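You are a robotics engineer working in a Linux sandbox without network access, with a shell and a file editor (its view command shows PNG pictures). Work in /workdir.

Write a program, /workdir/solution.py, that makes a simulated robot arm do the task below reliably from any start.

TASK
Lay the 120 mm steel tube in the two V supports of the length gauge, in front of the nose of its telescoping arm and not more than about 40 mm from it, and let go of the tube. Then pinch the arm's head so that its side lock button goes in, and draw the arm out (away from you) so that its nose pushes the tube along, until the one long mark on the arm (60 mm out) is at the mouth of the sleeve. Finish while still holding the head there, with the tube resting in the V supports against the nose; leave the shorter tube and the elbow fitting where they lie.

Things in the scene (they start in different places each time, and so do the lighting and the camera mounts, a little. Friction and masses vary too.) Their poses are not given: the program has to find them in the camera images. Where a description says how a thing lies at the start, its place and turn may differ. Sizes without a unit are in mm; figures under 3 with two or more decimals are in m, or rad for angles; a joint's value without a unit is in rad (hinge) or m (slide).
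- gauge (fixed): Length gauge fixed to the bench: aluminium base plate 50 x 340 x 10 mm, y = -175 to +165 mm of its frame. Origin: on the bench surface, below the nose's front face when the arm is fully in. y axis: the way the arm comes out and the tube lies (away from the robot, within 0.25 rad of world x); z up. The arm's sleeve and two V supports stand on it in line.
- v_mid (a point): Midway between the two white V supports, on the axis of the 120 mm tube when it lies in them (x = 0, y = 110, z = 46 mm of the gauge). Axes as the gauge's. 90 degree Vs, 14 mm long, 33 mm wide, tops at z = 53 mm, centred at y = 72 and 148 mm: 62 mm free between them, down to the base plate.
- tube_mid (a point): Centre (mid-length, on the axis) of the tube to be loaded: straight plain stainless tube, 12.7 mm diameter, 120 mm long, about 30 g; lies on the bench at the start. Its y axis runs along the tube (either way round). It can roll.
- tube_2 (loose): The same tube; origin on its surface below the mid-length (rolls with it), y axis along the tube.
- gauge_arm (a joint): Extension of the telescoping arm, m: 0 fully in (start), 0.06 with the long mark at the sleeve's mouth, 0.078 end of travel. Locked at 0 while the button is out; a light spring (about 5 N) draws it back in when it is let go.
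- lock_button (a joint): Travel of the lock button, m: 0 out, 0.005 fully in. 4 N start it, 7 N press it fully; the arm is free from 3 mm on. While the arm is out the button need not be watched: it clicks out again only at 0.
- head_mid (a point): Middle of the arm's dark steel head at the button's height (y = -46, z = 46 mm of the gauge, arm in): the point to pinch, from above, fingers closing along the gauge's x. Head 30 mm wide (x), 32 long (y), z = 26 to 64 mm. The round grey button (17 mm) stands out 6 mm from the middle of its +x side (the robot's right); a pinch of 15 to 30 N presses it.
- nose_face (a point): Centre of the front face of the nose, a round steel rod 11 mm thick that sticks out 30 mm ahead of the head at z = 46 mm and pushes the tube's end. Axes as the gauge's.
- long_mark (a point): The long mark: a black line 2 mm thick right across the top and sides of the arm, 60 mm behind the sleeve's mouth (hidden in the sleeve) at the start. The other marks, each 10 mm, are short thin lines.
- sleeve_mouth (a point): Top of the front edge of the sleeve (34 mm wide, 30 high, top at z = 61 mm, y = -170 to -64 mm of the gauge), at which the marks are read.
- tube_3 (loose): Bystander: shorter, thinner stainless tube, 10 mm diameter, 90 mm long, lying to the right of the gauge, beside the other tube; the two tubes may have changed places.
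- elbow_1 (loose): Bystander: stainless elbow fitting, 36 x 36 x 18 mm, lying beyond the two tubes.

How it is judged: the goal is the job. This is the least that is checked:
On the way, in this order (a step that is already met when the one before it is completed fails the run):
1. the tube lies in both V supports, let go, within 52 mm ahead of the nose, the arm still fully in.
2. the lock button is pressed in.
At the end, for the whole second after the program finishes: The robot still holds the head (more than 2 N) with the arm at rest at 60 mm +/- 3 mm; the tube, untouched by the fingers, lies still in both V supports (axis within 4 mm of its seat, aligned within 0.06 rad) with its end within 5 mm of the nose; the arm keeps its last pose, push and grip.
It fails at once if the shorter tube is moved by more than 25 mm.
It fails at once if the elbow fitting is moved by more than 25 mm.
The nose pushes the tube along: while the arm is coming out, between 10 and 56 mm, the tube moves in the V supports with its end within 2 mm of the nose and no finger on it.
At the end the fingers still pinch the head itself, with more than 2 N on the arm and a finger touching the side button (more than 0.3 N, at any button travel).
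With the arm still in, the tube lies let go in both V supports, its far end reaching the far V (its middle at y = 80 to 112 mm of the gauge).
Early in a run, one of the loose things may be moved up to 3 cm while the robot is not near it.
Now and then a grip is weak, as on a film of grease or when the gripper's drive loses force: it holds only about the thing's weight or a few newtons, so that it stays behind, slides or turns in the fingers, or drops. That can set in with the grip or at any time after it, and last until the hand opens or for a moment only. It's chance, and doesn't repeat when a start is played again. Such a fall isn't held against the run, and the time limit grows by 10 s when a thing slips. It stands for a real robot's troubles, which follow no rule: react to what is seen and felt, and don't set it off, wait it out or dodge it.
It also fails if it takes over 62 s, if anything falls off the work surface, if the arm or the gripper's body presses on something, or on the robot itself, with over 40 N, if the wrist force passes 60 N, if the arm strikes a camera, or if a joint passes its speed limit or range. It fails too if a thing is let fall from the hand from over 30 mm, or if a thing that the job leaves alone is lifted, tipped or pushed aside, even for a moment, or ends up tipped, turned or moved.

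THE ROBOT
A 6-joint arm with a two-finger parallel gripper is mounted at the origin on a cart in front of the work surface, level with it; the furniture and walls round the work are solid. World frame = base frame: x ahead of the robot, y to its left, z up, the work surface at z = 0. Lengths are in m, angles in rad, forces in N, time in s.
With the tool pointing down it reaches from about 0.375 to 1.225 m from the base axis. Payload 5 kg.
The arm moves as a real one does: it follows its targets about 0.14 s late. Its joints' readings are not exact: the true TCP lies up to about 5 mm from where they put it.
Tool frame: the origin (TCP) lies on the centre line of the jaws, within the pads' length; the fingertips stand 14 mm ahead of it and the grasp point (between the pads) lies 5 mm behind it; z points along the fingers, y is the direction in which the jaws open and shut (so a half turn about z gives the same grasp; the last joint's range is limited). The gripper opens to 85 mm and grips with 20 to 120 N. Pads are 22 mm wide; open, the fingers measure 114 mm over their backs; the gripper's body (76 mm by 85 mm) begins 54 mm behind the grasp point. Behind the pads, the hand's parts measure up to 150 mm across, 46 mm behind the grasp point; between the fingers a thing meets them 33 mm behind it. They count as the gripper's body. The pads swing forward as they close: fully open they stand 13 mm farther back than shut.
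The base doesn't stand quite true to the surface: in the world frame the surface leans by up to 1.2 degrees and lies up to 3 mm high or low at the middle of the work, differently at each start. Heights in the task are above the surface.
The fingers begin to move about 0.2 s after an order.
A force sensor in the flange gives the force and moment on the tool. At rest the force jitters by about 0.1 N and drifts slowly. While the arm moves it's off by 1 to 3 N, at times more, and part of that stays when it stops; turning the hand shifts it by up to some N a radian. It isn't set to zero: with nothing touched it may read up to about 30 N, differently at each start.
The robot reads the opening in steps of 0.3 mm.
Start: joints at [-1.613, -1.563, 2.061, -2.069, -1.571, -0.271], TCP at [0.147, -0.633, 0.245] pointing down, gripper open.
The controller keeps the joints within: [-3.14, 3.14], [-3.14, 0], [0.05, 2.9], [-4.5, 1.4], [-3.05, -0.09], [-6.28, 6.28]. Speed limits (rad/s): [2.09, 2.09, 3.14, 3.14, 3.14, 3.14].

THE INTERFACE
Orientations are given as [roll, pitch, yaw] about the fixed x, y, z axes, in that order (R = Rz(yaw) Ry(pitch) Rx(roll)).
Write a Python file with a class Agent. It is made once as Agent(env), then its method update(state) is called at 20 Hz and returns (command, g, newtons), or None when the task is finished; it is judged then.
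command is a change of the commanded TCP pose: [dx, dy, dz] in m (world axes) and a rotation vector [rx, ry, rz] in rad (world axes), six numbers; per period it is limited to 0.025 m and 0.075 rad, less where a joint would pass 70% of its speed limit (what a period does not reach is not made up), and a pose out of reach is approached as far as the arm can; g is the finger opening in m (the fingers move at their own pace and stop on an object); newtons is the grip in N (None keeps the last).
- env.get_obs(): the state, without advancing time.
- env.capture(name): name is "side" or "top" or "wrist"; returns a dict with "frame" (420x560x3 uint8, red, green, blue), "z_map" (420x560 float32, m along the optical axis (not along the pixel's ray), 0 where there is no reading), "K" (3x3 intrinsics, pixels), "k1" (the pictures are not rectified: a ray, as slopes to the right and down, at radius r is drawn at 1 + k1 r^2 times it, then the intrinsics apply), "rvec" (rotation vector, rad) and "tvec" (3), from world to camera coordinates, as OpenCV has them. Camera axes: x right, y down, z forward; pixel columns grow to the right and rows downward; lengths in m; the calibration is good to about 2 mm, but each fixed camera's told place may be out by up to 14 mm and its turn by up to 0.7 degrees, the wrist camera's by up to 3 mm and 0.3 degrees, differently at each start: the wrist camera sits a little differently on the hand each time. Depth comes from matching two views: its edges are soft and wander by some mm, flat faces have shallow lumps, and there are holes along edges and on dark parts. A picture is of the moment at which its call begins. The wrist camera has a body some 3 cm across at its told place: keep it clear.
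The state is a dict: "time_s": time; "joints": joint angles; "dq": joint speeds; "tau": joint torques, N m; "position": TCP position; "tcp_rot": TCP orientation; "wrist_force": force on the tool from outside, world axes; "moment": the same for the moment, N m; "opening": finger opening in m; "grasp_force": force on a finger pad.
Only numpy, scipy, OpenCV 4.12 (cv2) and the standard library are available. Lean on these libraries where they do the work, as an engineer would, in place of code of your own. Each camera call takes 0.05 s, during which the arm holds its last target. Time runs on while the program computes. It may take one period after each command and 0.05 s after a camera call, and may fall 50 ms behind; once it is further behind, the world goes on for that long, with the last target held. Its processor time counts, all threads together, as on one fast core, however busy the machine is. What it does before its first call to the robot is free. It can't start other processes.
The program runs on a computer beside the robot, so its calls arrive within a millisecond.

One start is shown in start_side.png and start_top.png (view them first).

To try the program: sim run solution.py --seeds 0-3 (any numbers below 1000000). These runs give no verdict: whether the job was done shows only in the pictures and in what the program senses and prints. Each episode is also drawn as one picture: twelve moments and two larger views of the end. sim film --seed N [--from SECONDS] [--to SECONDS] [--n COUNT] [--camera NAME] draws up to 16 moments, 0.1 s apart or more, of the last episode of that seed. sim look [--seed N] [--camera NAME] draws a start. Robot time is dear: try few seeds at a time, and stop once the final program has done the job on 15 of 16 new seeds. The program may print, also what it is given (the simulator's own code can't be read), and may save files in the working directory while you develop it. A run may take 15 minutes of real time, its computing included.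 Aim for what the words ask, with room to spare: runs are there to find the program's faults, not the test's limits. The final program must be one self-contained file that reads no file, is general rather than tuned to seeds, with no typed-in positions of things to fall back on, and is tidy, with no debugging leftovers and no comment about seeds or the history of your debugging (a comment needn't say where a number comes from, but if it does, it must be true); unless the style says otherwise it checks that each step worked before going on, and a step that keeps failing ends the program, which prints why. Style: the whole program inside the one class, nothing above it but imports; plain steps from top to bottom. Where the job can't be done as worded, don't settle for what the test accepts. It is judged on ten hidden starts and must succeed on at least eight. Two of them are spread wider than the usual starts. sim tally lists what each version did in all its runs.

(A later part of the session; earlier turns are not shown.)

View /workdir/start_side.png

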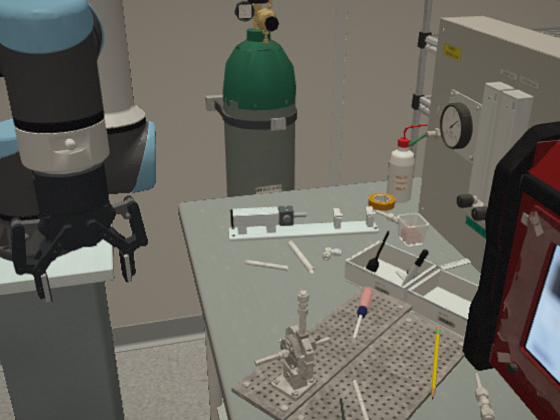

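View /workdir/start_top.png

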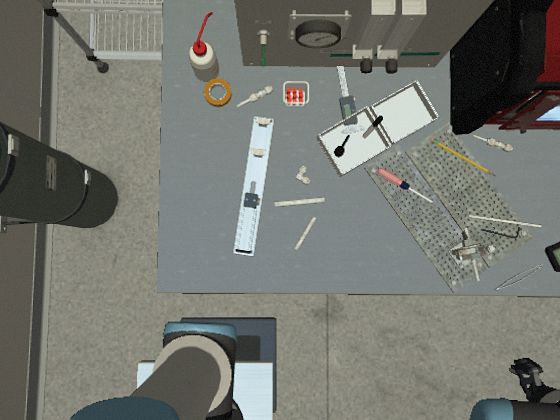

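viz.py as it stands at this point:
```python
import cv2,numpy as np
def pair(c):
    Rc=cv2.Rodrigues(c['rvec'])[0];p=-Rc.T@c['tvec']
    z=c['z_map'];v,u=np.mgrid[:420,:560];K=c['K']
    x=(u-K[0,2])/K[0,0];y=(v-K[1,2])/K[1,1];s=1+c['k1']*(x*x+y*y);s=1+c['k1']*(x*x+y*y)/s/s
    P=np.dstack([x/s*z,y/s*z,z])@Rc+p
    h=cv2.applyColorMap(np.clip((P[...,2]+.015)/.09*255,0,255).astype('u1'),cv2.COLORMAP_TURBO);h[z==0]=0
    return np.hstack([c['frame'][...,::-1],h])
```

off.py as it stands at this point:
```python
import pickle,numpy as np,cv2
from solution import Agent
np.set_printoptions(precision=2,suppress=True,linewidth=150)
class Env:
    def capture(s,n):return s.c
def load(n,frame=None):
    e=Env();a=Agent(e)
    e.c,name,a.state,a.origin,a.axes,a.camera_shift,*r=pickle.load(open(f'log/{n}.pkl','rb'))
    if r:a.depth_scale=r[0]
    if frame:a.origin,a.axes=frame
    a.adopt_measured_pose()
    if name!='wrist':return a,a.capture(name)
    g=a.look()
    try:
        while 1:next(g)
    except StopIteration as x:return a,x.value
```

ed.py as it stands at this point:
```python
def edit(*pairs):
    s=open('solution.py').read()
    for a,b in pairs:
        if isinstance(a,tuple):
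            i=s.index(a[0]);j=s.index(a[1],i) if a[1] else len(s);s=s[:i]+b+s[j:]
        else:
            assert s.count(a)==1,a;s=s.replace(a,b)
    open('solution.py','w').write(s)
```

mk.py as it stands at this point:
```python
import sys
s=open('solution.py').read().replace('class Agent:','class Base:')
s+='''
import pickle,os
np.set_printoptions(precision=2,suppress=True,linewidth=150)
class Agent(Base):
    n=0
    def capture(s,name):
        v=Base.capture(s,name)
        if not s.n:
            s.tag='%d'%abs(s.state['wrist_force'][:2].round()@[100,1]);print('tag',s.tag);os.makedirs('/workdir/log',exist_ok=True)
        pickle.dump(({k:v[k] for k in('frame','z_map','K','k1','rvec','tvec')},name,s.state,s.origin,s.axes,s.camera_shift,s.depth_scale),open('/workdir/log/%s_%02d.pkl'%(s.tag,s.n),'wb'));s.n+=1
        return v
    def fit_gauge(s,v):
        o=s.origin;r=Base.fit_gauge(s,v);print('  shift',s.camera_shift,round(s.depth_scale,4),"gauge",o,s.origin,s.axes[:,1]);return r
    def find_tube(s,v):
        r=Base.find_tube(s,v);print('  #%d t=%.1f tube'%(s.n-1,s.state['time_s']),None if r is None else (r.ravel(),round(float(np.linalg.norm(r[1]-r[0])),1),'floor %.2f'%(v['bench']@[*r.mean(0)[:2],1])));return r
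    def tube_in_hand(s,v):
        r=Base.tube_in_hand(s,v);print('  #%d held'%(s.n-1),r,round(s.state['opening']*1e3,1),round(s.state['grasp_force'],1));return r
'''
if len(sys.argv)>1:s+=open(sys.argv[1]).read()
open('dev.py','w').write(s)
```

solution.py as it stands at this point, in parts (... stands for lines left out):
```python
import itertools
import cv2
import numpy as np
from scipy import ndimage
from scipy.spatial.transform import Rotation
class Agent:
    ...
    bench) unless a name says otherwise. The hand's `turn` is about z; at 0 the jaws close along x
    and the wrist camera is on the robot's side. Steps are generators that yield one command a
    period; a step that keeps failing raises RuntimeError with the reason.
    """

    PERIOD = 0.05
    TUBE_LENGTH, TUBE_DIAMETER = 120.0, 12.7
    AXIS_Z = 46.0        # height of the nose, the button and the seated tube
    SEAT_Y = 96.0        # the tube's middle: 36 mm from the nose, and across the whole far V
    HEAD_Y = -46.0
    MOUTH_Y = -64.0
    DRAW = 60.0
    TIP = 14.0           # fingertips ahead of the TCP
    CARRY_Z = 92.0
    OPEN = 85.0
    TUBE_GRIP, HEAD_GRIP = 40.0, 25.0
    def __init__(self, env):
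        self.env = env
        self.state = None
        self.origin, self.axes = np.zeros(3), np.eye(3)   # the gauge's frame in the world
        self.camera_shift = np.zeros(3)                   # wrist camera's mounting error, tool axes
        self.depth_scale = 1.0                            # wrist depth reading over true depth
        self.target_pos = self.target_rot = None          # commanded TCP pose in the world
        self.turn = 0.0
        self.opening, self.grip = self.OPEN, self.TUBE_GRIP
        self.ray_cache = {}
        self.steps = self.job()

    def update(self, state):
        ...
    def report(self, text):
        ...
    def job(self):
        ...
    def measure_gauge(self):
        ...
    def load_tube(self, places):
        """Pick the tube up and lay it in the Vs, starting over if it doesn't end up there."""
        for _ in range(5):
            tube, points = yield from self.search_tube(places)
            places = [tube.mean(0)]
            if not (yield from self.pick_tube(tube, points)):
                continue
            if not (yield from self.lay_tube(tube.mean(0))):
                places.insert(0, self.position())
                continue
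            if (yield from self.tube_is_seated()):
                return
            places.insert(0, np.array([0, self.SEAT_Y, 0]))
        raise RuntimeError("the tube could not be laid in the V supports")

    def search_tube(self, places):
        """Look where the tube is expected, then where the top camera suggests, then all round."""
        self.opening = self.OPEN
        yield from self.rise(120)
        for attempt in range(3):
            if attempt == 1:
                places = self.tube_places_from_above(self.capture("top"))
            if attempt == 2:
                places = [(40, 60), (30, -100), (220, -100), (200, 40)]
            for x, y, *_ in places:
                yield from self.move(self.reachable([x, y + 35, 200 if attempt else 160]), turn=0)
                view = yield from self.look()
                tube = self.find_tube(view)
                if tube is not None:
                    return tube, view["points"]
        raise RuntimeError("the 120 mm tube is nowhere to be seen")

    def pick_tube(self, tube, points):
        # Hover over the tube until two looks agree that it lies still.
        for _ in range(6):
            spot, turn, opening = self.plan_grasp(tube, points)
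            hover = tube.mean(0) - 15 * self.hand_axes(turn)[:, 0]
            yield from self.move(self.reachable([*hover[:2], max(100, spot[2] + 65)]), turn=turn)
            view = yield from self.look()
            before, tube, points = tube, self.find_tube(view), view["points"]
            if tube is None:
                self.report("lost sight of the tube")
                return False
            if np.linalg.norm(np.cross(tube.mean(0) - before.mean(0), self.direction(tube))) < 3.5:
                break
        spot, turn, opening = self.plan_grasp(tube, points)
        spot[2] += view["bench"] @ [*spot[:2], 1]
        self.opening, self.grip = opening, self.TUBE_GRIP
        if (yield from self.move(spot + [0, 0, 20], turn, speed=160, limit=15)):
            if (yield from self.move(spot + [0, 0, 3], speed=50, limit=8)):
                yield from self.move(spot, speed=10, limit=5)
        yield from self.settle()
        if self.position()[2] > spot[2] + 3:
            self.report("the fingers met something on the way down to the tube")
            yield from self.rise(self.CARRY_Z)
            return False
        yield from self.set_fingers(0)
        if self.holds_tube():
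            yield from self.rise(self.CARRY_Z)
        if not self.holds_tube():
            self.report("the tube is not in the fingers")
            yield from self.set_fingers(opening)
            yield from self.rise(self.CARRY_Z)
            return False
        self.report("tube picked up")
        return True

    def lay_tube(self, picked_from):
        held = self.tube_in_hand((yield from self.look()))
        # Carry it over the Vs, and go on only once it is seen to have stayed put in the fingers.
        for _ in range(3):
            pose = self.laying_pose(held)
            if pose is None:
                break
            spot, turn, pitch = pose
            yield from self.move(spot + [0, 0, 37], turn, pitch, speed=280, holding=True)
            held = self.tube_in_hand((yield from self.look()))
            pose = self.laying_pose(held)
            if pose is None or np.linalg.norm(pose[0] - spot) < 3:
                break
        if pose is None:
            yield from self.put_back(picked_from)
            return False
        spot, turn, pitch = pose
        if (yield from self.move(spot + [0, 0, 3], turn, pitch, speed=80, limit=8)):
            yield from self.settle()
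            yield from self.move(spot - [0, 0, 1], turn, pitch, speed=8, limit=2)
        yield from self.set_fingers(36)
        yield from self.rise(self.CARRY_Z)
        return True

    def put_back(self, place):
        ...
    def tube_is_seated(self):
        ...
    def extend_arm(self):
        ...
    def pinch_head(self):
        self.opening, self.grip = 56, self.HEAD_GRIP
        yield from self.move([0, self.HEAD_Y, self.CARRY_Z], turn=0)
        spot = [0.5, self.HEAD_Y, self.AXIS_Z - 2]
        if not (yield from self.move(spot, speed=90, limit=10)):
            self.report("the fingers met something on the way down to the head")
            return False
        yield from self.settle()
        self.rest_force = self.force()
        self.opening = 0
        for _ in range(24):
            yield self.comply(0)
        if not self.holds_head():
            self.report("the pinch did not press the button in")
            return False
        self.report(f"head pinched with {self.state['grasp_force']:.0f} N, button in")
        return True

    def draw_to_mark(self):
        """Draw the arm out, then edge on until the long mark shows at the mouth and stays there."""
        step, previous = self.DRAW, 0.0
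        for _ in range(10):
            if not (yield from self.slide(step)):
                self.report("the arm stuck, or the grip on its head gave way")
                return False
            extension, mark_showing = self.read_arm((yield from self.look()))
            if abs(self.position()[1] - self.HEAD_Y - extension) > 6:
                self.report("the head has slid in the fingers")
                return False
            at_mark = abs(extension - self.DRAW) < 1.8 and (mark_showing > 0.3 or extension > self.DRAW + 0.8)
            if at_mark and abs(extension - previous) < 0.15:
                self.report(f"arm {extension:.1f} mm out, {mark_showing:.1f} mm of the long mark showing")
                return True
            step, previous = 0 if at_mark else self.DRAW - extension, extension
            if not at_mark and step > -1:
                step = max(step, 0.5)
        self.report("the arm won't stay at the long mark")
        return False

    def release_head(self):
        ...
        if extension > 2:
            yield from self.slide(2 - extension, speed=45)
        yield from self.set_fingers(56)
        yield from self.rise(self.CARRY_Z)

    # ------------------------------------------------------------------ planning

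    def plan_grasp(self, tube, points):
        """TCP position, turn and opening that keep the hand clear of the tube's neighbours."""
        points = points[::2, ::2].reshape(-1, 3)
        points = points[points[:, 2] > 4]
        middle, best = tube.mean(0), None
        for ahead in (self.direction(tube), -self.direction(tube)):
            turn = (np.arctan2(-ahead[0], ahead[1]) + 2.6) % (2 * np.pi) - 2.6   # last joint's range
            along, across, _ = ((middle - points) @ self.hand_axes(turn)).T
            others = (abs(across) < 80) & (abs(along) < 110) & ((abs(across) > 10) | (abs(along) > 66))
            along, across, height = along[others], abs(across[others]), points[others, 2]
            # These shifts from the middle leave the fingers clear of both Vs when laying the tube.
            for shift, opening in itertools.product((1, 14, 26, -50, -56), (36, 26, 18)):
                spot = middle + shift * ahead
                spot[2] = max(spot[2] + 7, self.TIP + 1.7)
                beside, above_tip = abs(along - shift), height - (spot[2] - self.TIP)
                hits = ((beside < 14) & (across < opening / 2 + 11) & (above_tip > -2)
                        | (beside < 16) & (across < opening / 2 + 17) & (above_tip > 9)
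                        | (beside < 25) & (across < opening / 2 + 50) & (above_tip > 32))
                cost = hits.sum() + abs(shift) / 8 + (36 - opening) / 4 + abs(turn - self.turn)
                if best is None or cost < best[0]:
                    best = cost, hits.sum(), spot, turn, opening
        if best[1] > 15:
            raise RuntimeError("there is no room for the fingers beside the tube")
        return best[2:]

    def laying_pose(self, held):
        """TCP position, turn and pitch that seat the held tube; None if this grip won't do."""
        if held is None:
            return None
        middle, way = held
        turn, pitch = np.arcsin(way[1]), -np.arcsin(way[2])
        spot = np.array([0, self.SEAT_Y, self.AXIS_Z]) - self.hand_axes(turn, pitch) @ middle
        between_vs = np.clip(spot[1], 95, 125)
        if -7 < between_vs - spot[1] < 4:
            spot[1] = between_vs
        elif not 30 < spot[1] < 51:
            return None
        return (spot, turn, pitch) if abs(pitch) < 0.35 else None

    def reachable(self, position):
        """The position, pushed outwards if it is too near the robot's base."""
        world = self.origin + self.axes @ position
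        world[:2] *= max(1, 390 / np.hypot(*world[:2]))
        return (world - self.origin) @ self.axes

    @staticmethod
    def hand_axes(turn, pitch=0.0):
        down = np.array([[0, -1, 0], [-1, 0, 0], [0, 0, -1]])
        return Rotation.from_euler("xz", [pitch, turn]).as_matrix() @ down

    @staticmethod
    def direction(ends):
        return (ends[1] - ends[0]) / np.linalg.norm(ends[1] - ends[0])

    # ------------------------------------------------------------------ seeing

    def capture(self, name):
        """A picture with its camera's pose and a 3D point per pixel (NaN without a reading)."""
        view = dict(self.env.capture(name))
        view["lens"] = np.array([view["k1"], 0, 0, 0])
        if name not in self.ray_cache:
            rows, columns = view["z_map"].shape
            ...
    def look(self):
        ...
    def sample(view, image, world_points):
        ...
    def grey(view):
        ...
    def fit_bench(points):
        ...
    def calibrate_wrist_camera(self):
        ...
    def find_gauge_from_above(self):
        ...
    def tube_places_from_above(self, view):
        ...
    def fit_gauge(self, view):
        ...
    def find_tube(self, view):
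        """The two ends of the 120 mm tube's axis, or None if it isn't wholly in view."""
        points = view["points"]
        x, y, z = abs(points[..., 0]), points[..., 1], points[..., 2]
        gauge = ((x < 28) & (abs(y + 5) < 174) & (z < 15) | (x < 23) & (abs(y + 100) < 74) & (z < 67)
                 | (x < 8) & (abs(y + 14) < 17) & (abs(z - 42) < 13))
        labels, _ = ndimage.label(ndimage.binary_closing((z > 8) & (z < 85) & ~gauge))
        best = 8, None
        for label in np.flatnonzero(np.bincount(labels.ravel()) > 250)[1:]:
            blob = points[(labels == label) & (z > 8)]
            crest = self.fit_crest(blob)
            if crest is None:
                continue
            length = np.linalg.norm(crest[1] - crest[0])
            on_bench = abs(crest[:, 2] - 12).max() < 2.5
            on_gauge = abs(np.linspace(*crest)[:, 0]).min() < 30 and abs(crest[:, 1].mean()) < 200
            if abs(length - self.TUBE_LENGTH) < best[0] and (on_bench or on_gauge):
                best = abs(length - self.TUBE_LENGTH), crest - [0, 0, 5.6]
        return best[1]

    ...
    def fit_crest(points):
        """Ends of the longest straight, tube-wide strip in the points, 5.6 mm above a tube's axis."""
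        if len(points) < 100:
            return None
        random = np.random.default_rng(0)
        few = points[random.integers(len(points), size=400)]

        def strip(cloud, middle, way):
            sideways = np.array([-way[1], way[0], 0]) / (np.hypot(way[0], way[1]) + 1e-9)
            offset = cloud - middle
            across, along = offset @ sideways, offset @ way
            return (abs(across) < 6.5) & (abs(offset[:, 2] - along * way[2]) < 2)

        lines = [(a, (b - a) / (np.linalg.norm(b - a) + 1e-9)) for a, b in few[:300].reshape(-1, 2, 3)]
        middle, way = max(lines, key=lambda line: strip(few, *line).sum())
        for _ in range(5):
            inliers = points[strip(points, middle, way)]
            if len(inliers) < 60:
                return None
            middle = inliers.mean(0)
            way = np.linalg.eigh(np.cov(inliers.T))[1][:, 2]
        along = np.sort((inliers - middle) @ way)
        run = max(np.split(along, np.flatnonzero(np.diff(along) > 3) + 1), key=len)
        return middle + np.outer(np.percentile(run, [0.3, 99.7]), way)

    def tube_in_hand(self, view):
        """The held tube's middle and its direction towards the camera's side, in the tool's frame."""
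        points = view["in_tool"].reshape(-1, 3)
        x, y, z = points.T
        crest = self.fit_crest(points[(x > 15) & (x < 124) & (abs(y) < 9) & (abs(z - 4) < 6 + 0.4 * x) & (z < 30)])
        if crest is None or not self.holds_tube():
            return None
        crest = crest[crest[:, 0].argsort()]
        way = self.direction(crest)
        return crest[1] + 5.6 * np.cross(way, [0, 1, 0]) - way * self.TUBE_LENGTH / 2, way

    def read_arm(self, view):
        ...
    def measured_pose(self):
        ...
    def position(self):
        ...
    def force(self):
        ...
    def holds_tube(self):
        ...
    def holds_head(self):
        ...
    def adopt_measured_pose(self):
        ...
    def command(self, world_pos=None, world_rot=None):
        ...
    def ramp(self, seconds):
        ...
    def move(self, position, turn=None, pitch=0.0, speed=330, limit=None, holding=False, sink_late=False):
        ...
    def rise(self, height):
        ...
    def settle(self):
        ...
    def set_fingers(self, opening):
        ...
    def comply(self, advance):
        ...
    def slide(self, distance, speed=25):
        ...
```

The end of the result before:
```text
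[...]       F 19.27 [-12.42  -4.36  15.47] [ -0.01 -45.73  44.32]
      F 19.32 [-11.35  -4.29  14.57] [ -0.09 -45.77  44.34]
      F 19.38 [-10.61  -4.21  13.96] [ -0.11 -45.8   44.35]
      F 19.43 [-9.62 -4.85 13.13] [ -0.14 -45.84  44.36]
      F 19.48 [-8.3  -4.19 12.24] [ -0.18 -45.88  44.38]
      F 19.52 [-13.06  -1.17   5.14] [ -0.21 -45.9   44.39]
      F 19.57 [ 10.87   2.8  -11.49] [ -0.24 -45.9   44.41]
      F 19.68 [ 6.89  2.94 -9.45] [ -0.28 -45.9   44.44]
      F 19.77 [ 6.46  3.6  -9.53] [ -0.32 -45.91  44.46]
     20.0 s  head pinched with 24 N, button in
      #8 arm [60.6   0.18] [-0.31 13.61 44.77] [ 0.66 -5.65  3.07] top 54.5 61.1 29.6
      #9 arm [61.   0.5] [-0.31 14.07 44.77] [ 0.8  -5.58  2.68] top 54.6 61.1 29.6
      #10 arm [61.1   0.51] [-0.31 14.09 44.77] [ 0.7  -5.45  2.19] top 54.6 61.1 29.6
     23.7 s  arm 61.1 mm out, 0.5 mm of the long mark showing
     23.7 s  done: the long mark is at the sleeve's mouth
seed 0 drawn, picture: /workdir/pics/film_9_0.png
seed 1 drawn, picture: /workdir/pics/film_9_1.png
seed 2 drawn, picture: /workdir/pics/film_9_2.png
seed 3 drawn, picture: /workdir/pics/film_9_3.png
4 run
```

```bash
cd /workdir; python3 -c "
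from viz import *;from off import *
L=lambda n:pickle.load(open(f'log/{n}.pkl','rb'))[0]
cv2.imwrite('m.png',np.vstack([pair(L(n)) for n in ('185_03','185_06','185_09')]))
f=Agent.fit_crest
def g(p):
    r=f(p)
    if r is not None:print('  ',len(p),r.ravel(),np.linalg.norm(r[1]-r[0]).round(1))
    return r
Agent.fit_crest=staticmethod(g)
for n in ('185_06','185_09'):
    a,v=load(n);print(n,a.position());a.find_tube(v)
a,_=load('185_03');a,v=load('185_01',(a.origin,a.axes));print(a.tube_places_from_above(v))
"
```

View /workdir/m.png

```text
185_06 [290.81 -74.95 199.92]
   88188 [ 529.98 -230.13   18.73  442.75   46.25   18.39] 289.8
   421 [ 121.24  -36.31    8.94  106.11 -120.75    8.88] 85.8
   601 [601.65 -10.94  10.45 554.39  29.92  11.71] 62.5
   1229 [448.82  76.79   7.28 429.8   72.18  41.37] 39.3
185_09 [219.75 -65.01 199.96]
   70114 [ 414.36 -220.49   18.51  296.4    14.38   18.62] 262.8
   468 [ 119.75  -38.2     8.98  105.73 -121.71    8.96] 84.7
   662 [125.15  80.59  15.45 104.37  57.29  14.5 ] 31.2
   930 [12.12 68.91 50.85  4.39 66.84 14.1 ] 37.6
[(277.0243835449219, -129.78048706054688), (95.69548797607422, -83.77638244628906)]
```

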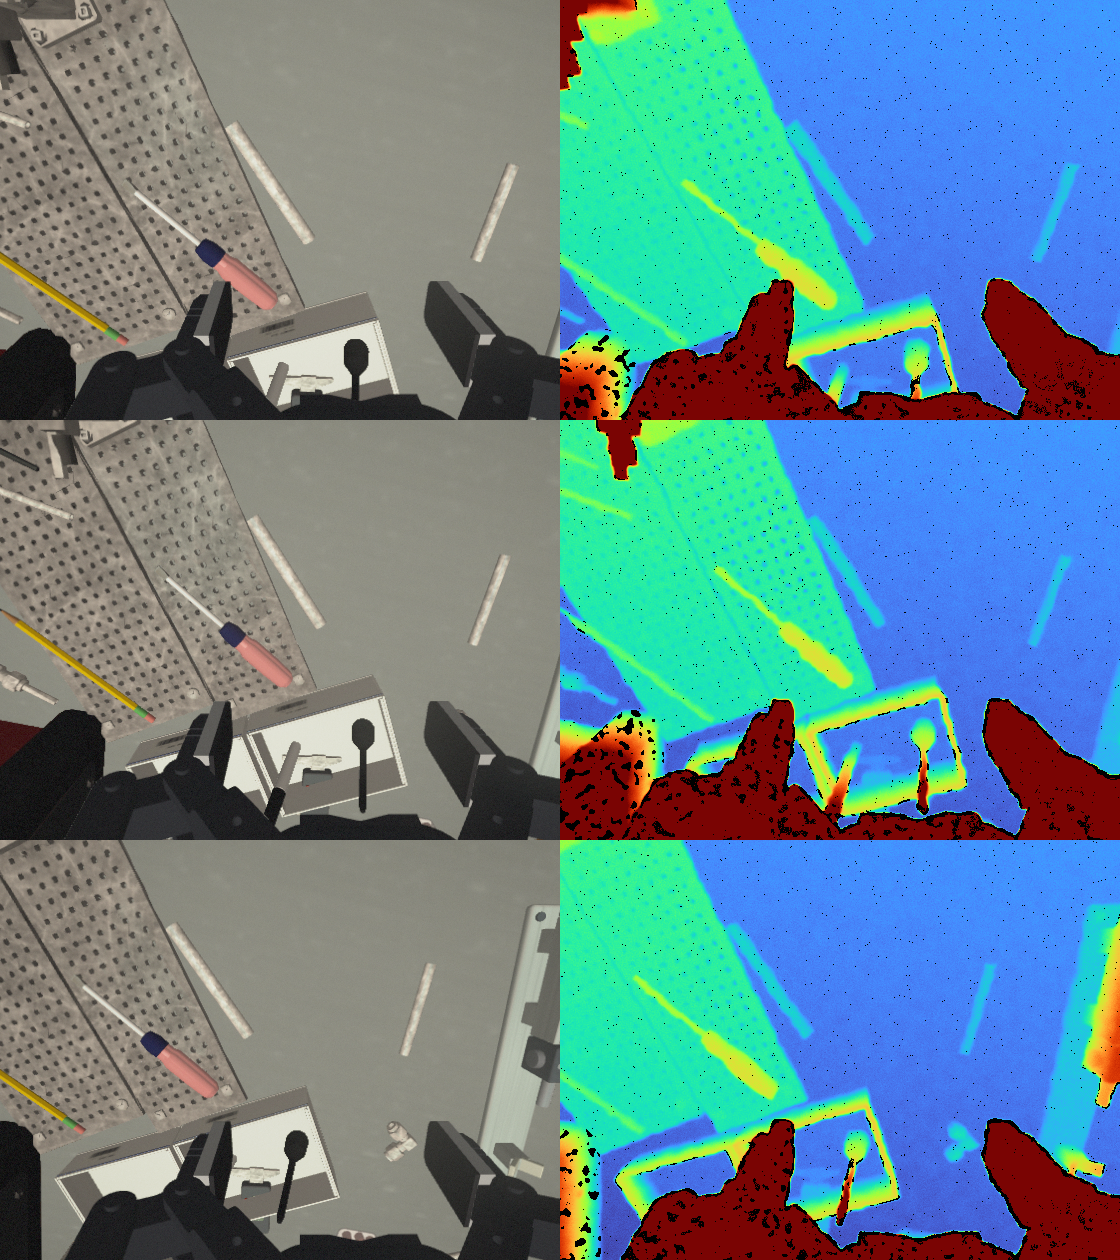

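```bash
cd /workdir; cat > e2.py <<'E'
from ed import edit
edit(
(("        labels, _ = ndimage.label(ndimage.binary_closing","    @staticmethod\n    def fit_crest"),'''        raised = (z > 8) & (z < 85) & ~gauge
        low = raised & ~ndimage.binary_dilation(z > 15.5, iterations=2)
        for mask, on_bench in ((low, True), (raised & (x < 150), False)):
            labels, _ = ndimage.label(ndimage.binary_opening(ndimage.binary_closing(mask), iterations=2))
            found = []
            for label in 1 + np.flatnonzero(np.bincount(labels.ravel())[1:] > 250):
                crest = self.fit_crest(points[(labels == label) & mask])
                if crest is None:
                    continue
                if on_bench:
                    supported = abs(crest[:, 2] - 12).max() < 2
                else:
                    supported = abs(np.linspace(*crest)[:, 0]).min() < 30 and abs(crest[:, 1].mean()) < 200
                misfit = abs(np.linalg.norm(crest[1] - crest[0]) + 2 - self.TUBE_LENGTH)   # soft ends read short
                if supported and misfit < 9:
                    found.append((misfit, crest - [0, 0, self.CREST]))
            if found:
                return min(found, key=lambda item: item[0])[1]
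        return None

'''),
("tube-wide strip in the points, 5.6 mm above a tube's axis.","tube-wide strip in the points, or None."),
("crest[1] + 5.6 *","crest[1] + self.CREST *"),
("    AXIS_Z = 46.0 ","    CREST = 5.6          # mean height of the tube's top strip above its axis\n    AXIS_Z = 46.0 "),
('''            way = np.linalg.eigh(np.cov(inliers.T))[1][:, 2]
''','''            variances, directions = np.linalg.eigh(np.cov(inliers.T))
            way = directions[:, 2]
        if variances[1] < 3:   # too narrow: the soft edge of something else
            return None
'''),
(("    def pick_tube","        if (yield from self.move(spot + [0, 0, 20]"),'''    def pick_tube(self, tube, view):
        # Hover over the tube until two looks agree that it lies still.
        for _ in range(8):
            spot, turn, _, _ = self.plan_grasp(tube, view)
            hover = tube.mean(0) - 15 * self.hand_axes(turn)[:, 0]
            yield from self.move(self.reachable([*hover[:2], max(100, spot[2] + 65)]), turn=turn)
            view = yield from self.look()
            before, tube = tube, self.find_tube(view)
            if tube is None:
                self.report("lost sight of the tube")
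                return False
            if np.linalg.norm(np.cross(tube.mean(0) - before.mean(0), self.direction(tube))) < 3:
                break
        spot, turn, opening, has_room = self.plan_grasp(tube, view)
        if not has_room:
            yield from self.roll_tube_clear(tube, view)
            return False
        spot[2] += view["bench"] @ [*spot[:2], 1]
        self.opening, self.grip = opening, self.TUBE_GRIP
        yield from self.move([*spot[:2], self.CARRY_Z], turn)
'''),
("spot + [0, 0, 20], turn, speed=160","spot + [0, 0, 20], speed=160"),
("tube, points = yield from self.search_tube","tube, view = yield from self.search_tube"),
("self.pick_tube(tube, points)","self.pick_tube(tube, view)"),
('return tube, view["points"]','return tube, view'),
("        for _ in range(5):\n            tube, view","        for _ in range(6):\n            tube, view"),
('''    def lay_tube(self''','''    def roll_tube_clear(self, tube, view):
        """Roll the tube away from a close neighbour under the tips of the shut fingers."""
        self.report("no room for the fingers: rolling the tube clear")
        ahead = self.direction(tube)
        along, across, height = self.neighbours(tube, ahead, view)
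        side = -1 if np.sign(across[(abs(across) < 32) & (abs(along) < 60)]).sum() > 0 else 1
        away = side * np.cross(ahead, [0, 0, 1])
        # Press where the fingertips can reach farthest back towards the neighbour.
        tall = (height > tube[:, 2].mean() + 5.3) & (side * across < 0)
        room, _, shift = max((abs(across[tall & (abs(along - shift) < 17)]).min(initial=21), -abs(shift), shift)
                             for shift in (0, -20, 20, -40, 40))
        spot = tube.mean(0) + shift * ahead + (13 - room) * away
        spot[2] += self.TUBE_DIAMETER / 2 + self.TIP + view["bench"] @ [*spot[:2], 1]
        turn = min(self.turn_towards(away), self.turn_towards(-away), key=abs)
        self.opening = 0
        yield from self.move([*spot[:2], self.position()[2]], turn)
        yield from self.move(spot + [0, 0, 9], speed=130, limit=10)
        yield from self.settle()
        self.rest_force = self.force()
        if (yield from self.move(spot + [0, 0, 1.5], speed=12, limit=3)):
            if not (yield from self.move(spot - [0, 0, 1.5], speed=3, limit=1.5)):
                roll = 2 * (room - 5)   # the tube goes half as far as the hand
                for share in np.diff(self.ramp(roll / 25), prepend=0):
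                    load = self.force() - self.rest_force
                    if np.linalg.norm(load) > 25:
                        break
                    lift = np.clip(0.004 * (load[2] - 5), -0.03, 0.1)
                    yield self.command(self.target_pos + self.axes @ (share * roll * away + [0, 0, lift]))
                yield from self.settle()
        yield from self.rise(self.CARRY_Z)

    def lay_tube(self'''),
(("    def plan_grasp","    def laying_pose"),'''    @staticmethod
    def neighbours(tube, ahead, view):
        """Things round the tube: distances ahead of its middle, to its right, and above the bench."""
        points = view["points"][::2, ::2].reshape(-1, 3)
        points = points[points[:, 2] > 4]
        level = ahead[:2] / np.linalg.norm(ahead[:2])
        along, across = np.array([level, [level[1], -level[0]]]) @ (points - tube.mean(0))[:, :2].T
        others = (abs(across) < 80) & (abs(along) < 110) & ((abs(across) > 10) | (abs(along) > 66))
        return along[others], across[others], points[others, 2]

    def plan_grasp(self, tube, view):
        """TCP position, turn and opening that best clear the tube's neighbours, and whether they do."""
        options = []
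        for ahead in (self.direction(tube), -self.direction(tube)):
            turn = self.turn_towards(ahead)
            along, across, height = self.neighbours(tube, ahead, view)
            # These shifts from the middle leave the fingers clear of both Vs when laying the tube.
            for shift, opening in itertools.product((1, 14, 26, -50), (36, 26, 19)):
                spot = tube.mean(0) + shift * ahead
                spot[2] = max(spot[2] + 9, self.TIP + 1.7)
                beside, outside = abs(along - shift), abs(across) - opening / 2
                above_tip = height - (spot[2] - self.TIP)
                hits = np.sum((beside < 14) & (outside < 10) & (above_tip > -0.5)      # pads
                              | (beside < 14) & (outside < 16) & (above_tip > 3)       # fingers
                              | (beside < 25) & (outside < 50) & (above_tip > 36))     # knuckles
                cost = 2 * hits + abs(shift) / 8 + (36 - opening) / 4 + abs(turn - self.turn)
                options.append((cost, spot, turn, opening, hits < 8))
        return min(options, key=lambda option: option[0])[1:]

'''),
('''    @staticmethod
    def hand_axes''','''    @staticmethod
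    def turn_towards(ahead):
        """The turn that puts the wrist camera behind the hand, within the last joint's range."""
        return (np.arctan2(-ahead[0], ahead[1]) + 2.6) % (2 * np.pi) - 2.6

    @staticmethod
    def hand_axes'''),
("spot + [0, 0, 3], turn, pitch, speed=80","spot + [0, 0, 2.5], turn, pitch, speed=80"),
("turn, pitch, speed=8, limit=2)","turn, pitch, speed=4, limit=1.5)"),
("spot = [0.5, self.HEAD_Y","spot = [-0.3, self.HEAD_Y"),
('''        self.opening = 0
        for _ in range(24):
            yield self.comply(0)
''','''        for opening in [*np.linspace(39, 26, 16), *np.zeros(14)]:   # slowly, so the hand can centre itself
            self.opening = opening
            yield self.comply(0)
'''),
("step, previous = self.DRAW, 0.0","step, previous = self.DRAW + 0.5, 0.0   # the pads give a little"),
(("            at_mark = abs(","        self.report(\"the arm won't"),'''            at_mark = abs(extension - self.DRAW) < 2.5 and mark_showing > 0.4
            if at_mark and abs(extension - previous) < 0.25 and self.holds_head():
                self.report(f"arm {extension:.1f} mm out, {mark_showing:.1f} mm of the long mark showing")
                return True
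            if extension > self.DRAW + 2.5:
                break
            step, previous = 0 if at_mark else max(0.4, self.DRAW - 1.5 - extension), extension
'''),
("        self.ray_cache = {}\n","        self.rest_force = np.zeros(3)                     # wrist force just before a contact\n        self.ray_cache = {}\n"),
)
E
python3 e2.py
cat >> x2.txt <<'E'
    def plan_grasp(s,t,v):
        r=Base.plan_grasp(s,t,v);print('  plan',r[0]-t.mean(0),round(r[1],2),r[2:]);return r
    def set_fingers(s,o):
        print('  fingers',o,s.position());return Base.set_fingers(s,o)
E
sed -i 's/norm(d)>12/norm(d)>15/' x2.txt
python3 -c "
from off import *;import time,glob
for f in sorted(glob.glob('log/*')):
    n=f[4:-4]
    if int(n[-2:])<2:continue
    a,v=load(n)
    if 'points' in v:
        t=time.time();r=a.find_tube(v);print(n,round(time.time()-t,2),r if r is None else (r.ravel(),np.linalg.norm(r[1]-r[0]).round(1),a.plan_grasp(r,v)[2:]))
"; python3 mk.py x2.txt; sim run dev.py --seeds 1,4,5,12
```

```text
106_02 0.03 None
106_03 0.02 (array([420.33,  -8.97,   6.12, 338.44, -91.82,   6.09]), np.float64(116.5), (26, np.True_))
106_04 0.02 (array([420.6 ,  -8.16,   6.16, 338.41, -90.9 ,   6.23]), np.float64(116.6), (36, np.True_))
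106_05 0.02 None
106_06 0.02 None
106_07 0.03 (array([ -0.52, 154.6 ,  45.82,  -0.34,  35.81,  45.57]), np.float64(118.8), (36, np.True_))
106_08 0.01 None
106_09 0.01 None
106_10 0.01 None
185_02 0.06 None
185_03 0.02 (array([ 338.19, -155.08,    6.14,  274.08,  -56.69,    5.93]), np.float64(117.4), (19, np.False_))
185_04 0.04 None
185_06 0.02 (array([ 338.21, -155.57,    6.16,  275.13,  -57.71,    5.99]), np.float64(116.4), (19, np.False_))
185_07 0.05 None
185_08 0.03 None
185_09 0.02 (array([ 337.85, -156.34,    5.81,  274.73,  -57.56,    5.88]), np.float64(117.2), (19, np.False_))
185_10 0.05 None
800_02 0.04 None
800_03 0.02 (array([ 358.9 , -190.09,    6.16,  241.75, -201.74,    6.28]), np.float64(117.7), (36, np.True_))
800_04 0.02 (array([ 359.81, -189.68,    6.28,  241.82, -201.28,    6.13]), np.float64(118.6), (36, np.True_))
800_05 0.02 None
800_06 0.03 None
800_07 0.03 (array([  0.24,  37.05,  45.78,   0.35, 154.25,  45.82]), np.float64(117.2), (36, np.True_))
800_08 0.01 None
800_09 0.01 None
800_10 0.02 None
816_02 0.03 None
816_03 0.02 (array([563.92, -69.66,   6.27, 454.55, -27.06,   6.21]), np.float64(117.4), (36, np.True_))
816_04 0.01 (array([564.08, -68.91,   6.39, 453.82, -25.41,   6.27]), np.float64(118.5), (36, np.True_))
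816_05 0.01 None
816_06 0.02 None
816_07 0.03 (array([  0.04,  36.82,  45.71,   0.26, 154.44,  45.87]), np.float64(117.6), (36, np.True_))
816_08 0.01 None
816_09 0.02 None
816_10 0.01 None
seed 1: ran (33.88 s, 0.13 s of it while the program computed)
  peaks (forces smoothed over 0.04 s; joint_speed as a share of its limit): {'wrist_N': 25.12, 'joint_speed': 0.44}
  printed:
    tag 185
      shift [-0.45  1.2   0.3 ] 1.0038 gauge [536. -92.   0.] [ 542.98 -106.03   -0.92] [ 0.97  0.22 -0.02]
      3.1 s  gauge measured
      #3 t=4.7 tube (array([ 338.25, -155.09,    5.93,  274.63,  -56.47,    6.13]), 117.4, 'floor 0.19')
      plan [-14.09  21.85   9.67] 0.57 (19, np.False_)
      #4 t=6.0 tube (array([ 339.33, -154.61,    6.2 ,  275.07,  -55.86,    5.89]), 117.8, 'floor 0.37')
      plan [-27.27  41.91   9.66] -2.56 (19, np.False_)
      6.0 s  no room for the fingers: rolling the tube clear
      #5 t=15.3 tube (array([ 326.28, -163.44,    6.16,  263.1 ,  -65.2 ,    6.21]), 116.8, 'floor 0.37')
      plan [-14.06  21.87   9.52] 0.57 (36, np.True_)
      #6 t=16.5 tube (array([ 325.88, -162.83,    6.06,  262.61,  -64.76,    6.03]), 116.7, 'floor 0.31')
      plan [-0.54  0.84  9.66] 0.57 (19, np.True_)
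      fingers 0 [ 293.69 -112.96   16.16]
     19.9 s  tube picked up
      #7 held (array([-0.16, -0.28,  9.62]), array([ 1.  , -0.01,  0.01])) 10.7 39.9
      #8 held (array([ 0.08, -0.45,  9.58]), array([1.  , 0.  , 0.01])) 10.7 39.8
      fingers 36 [-0.33 96.21 56.08]
      #9 t=25.7 tube (array([  0.42,  36.81,  45.75,   0.56, 153.71,  45.73]), 116.9, 'floor 0.28')
     25.7 s  tube let go 35.3 mm from the nose, 0.6 mm off its seat
      F 28.38 [-10.91  -2.33  15.41] [  0.19 -45.67  44.48]
      F 28.43 [-15.62  -2.2   18.75] [  0.05 -45.6   44.55]
      F 28.48 [-14.86  -1.47  16.5 ] [  0.02 -45.62  44.57]
      F 28.53 [-14.28  -1.58  14.76] [ -0.02 -45.64  44.59]
      F 28.58 [-13.41  -1.29  12.67] [ -0.06 -45.68  44.6 ]
      F 28.63 [-12.96  -1.52  11.13] [ -0.11 -45.72  44.62]
      F 28.68 [-12.62  -0.37   8.31] [ -0.13 -45.75  44.64]
      F 28.83 [  7.39   4.46 -15.83] [ -0.21 -45.77  44.7 ]
      F 28.88 [  7.44   4.4  -15.65] [ -0.22 -45.78  44.71]
      F 28.93 [  7.15   5.16 -15.2 ] [ -0.22 -45.78  44.72]
      F 28.98 [  6.38   5.22 -14.13] [ -0.23 -45.78  44.72]
      F 29.03 [  5.84   5.59 -12.9 ] [ -0.23 -45.78  44.73]
     29.1 s  head pinched with 24 N, button in
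      #10 arm [59.2   0.62] [-0.18 14.29 45.02] [ 1.88 -5.75  2.66] top 54.1 60.7 29.6
      #11 arm [59.3   0.62] [-0.18 14.29 45.02] [ 1.98 -5.79  2.26] top 54.2 60.7 29.6
     32.5 s  arm 59.3 mm out, 0.6 mm of the long mark showing
     32.5 s  done: the long mark is at the sleeve's mouth
seed 4: ran (27.38 s, 0.08 s of it while the program computed)
  peaks (forces smoothed over 0.04 s; joint_speed as a share of its limit): {'wrist_N': 12.57, 'joint_speed': 0.5}
  printed:
    tag 1902
      shift [-2.1  -0.75 -2.55] 1.009 gauge [568. -68.   0.] [574.24 -71.47   1.97] [ 0.98 -0.21 -0.01]
      3.1 s  gauge measured
      #3 t=4.3 tube (array([233.  ,   1.16,   6.23, 122.34,  37.63,   6.06]), 116.5, 'floor -0.28')
      plan [-13.3    4.38   9.56] 1.25 (36, np.True_)
      #4 t=6.1 tube (array([233.69,   1.64,   6.07, 121.17,  39.26,   6.16]), 118.6, 'floor -0.31')
      plan [ 0.95 -0.32  9.58] -1.89 (36, np.True_)
      fingers 0 [178.38  20.12  15.54]
     12.6 s  tube picked up
      #5 held (array([-0.75, -0.04,  9.51]), array([ 1.  , -0.01,  0.  ])) 11.0 40.6
      #6 held (array([-0.55, -0.08,  9.48]), array([ 1.  , -0.01,  0.01])) 11.0 40.6
      fingers 36 [-0.   95.55 55.74]
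      #7 t=18.8 tube (array([  0.58,  36.07,  45.59,   0.72, 153.51,  45.67]), 117.4, 'floor 0.21')
     18.8 s  tube let go 34.8 mm from the nose, 0.8 mm off its seat
     22.3 s  head pinched with 24 N, button in
      #8 arm [58.7   0.38] [ 0.15 14.14 44.79] [ 1.34 -5.74  2.98] top 54.1 60.6 29.6
      #9 arm [59.    0.64] [ 0.16 14.52 44.8 ] [ 1.46 -5.72  2.78] top 54.1 60.6 29.6
      #10 arm [59.1   0.64] [ 0.16 14.53 44.79] [ 1.48 -5.28  2.23] top 54.1 60.6 29.6
     26.0 s  arm 59.1 mm out, 0.6 mm of the long mark showing
     26.0 s  done: the long mark is at the sleeve's mouth
seed 5: ran (27.61 s, 0.11 s of it while the program computed)
  peaks (forces smoothed over 0.04 s; joint_speed as a share of its limit): {'wrist_N': 16.64, 'joint_speed': 0.49}
  printed:
    tag 381
      shift [-3.45 -1.35 -1.8 ] 1.0076 gauge [572. -32.   0.] [567.39 -27.14   2.05] [ 0.99 -0.11 -0.01]
      3.2 s  gauge measured
      #3 t=4.8 tube (array([ 312.63,  -69.25,    6.19,  213.4 , -132.89,    6.12]), 117.9, 'floor -0.09')
      plan [0.84 0.54 9.54] -1.0 (36, np.True_)
      #4 t=6.4 tube (array([ 312.26,  -69.19,    6.18,  214.  , -132.24,    6.2 ]), 116.8, 'floor -0.63')
      plan [-11.78  -7.56   9.51] 2.14 (36, np.True_)
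      fingers 0 [ 251.34 -108.29   15.23]
     12.9 s  tube picked up
      #5 held (array([13.49, -0.43,  9.67]), array([1.  , 0.01, 0.  ])) 10.7 40.4
      #6 held (array([13.23, -0.6 ,  9.68]), array([1.  , 0.01, 0.  ])) 10.7 40.4
      fingers 36 [ -0.75 109.35  55.57]
      #7 t=19.4 tube (array([ -0.72,  36.03,  45.59,  -0.71, 152.03,  45.58]), 116.0, 'floor 0.20')
     19.4 s  tube let go 34.0 mm from the nose, 0.8 mm off its seat
      F 22.16 [-12.79  -1.69   9.14] [ -0.21 -45.68  44.42]
      F 22.21 [-12.78  -1.34   8.05] [ -0.22 -45.69  44.43]
     22.9 s  head pinched with 24 N, button in
      #8 arm [59.1  0.5] [-0.62 14.14 44.94] [-1.26 -6.36  3.66] top 53.7 60.3 29.6
      #9 arm [59.1  0.5] [-0.62 14.14 44.95] [-1.   -5.91  2.82] top 53.7 60.2 29.6
     26.3 s  arm 59.1 mm out, 0.5 mm of the long mark showing
     26.3 s  done: the long mark is at the sleeve's mouth
seed 12: ran (26.7 s, 0.1 s of it while the program computed)
  peaks (forces smoothed over 0.04 s; joint_speed as a share of its limit): {'wrist_N': 13.7, 'joint_speed': 0.5}
  printed:
    tag 721
      shift [-2.55 -0.6   1.5 ] 1.0107 gauge [544. -96.   0.] [ 539.61 -102.12    1.41] [ 0.99 -0.16  0.01]
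      3.0 s  gauge measured
      #3 t=4.1 tube (array([142.59,  53.67,   6.08, 100.64, -55.15,   6.09]), 116.6, 'floor -0.21')
      plan [0.36 0.93 9.62] -0.37 (36, np.True_)
      #4 t=5.2 tube (array([141.91,  54.5 ,   6.42, 100.58, -55.33,   6.07]), 117.3, 'floor -0.55')
      plan [ -4.93 -13.1    9.45] 2.78 (36, np.True_)
      fingers 0 [116.31 -13.54  15.32]
     11.6 s  tube picked up
      #5 held (array([13.03, -0.72,  9.89]), array([1.  , 0.01, 0.  ])) 10.7 40.5
      #6 held (array([13.06, -0.5 ,  9.76]), array([1.  , 0.  , 0.01])) 10.7 40.5
      fingers 36 [ -0.43 109.17  55.93]
      #7 t=18.4 tube (array([  0.65, 152.8 ,  45.77,   0.68,  35.91,  45.5 ]), 116.9, 'floor 0.12')
     18.4 s  tube let go 34.4 mm from the nose, 0.8 mm off its seat
     21.9 s  head pinched with 25 N, button in
      #8 arm [59.6   0.54] [ 0.21 14.19 44.88] [ 1.15 -5.86  3.24] top 53.8 60.2 29.6
      #9 arm [59.6   0.54] [ 0.22 14.2  44.9 ] [ 1.49 -5.39  2.15] top 53.7 60.3 29.6
     25.4 s  arm 59.6 mm out, 0.5 mm of the long mark showing
     25.4 s  done: the long mark is at the sleeve's mouth
seed 1 drawn, picture: /workdir/pics/film_13_1.png
seed 4 drawn, picture: /workdir/pics/film_13_4.png
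seed 5 drawn, picture: /workdir/pics/film_13_5.png
seed 12 drawn, picture: /workdir/pics/film_13_12.png
4 run
```

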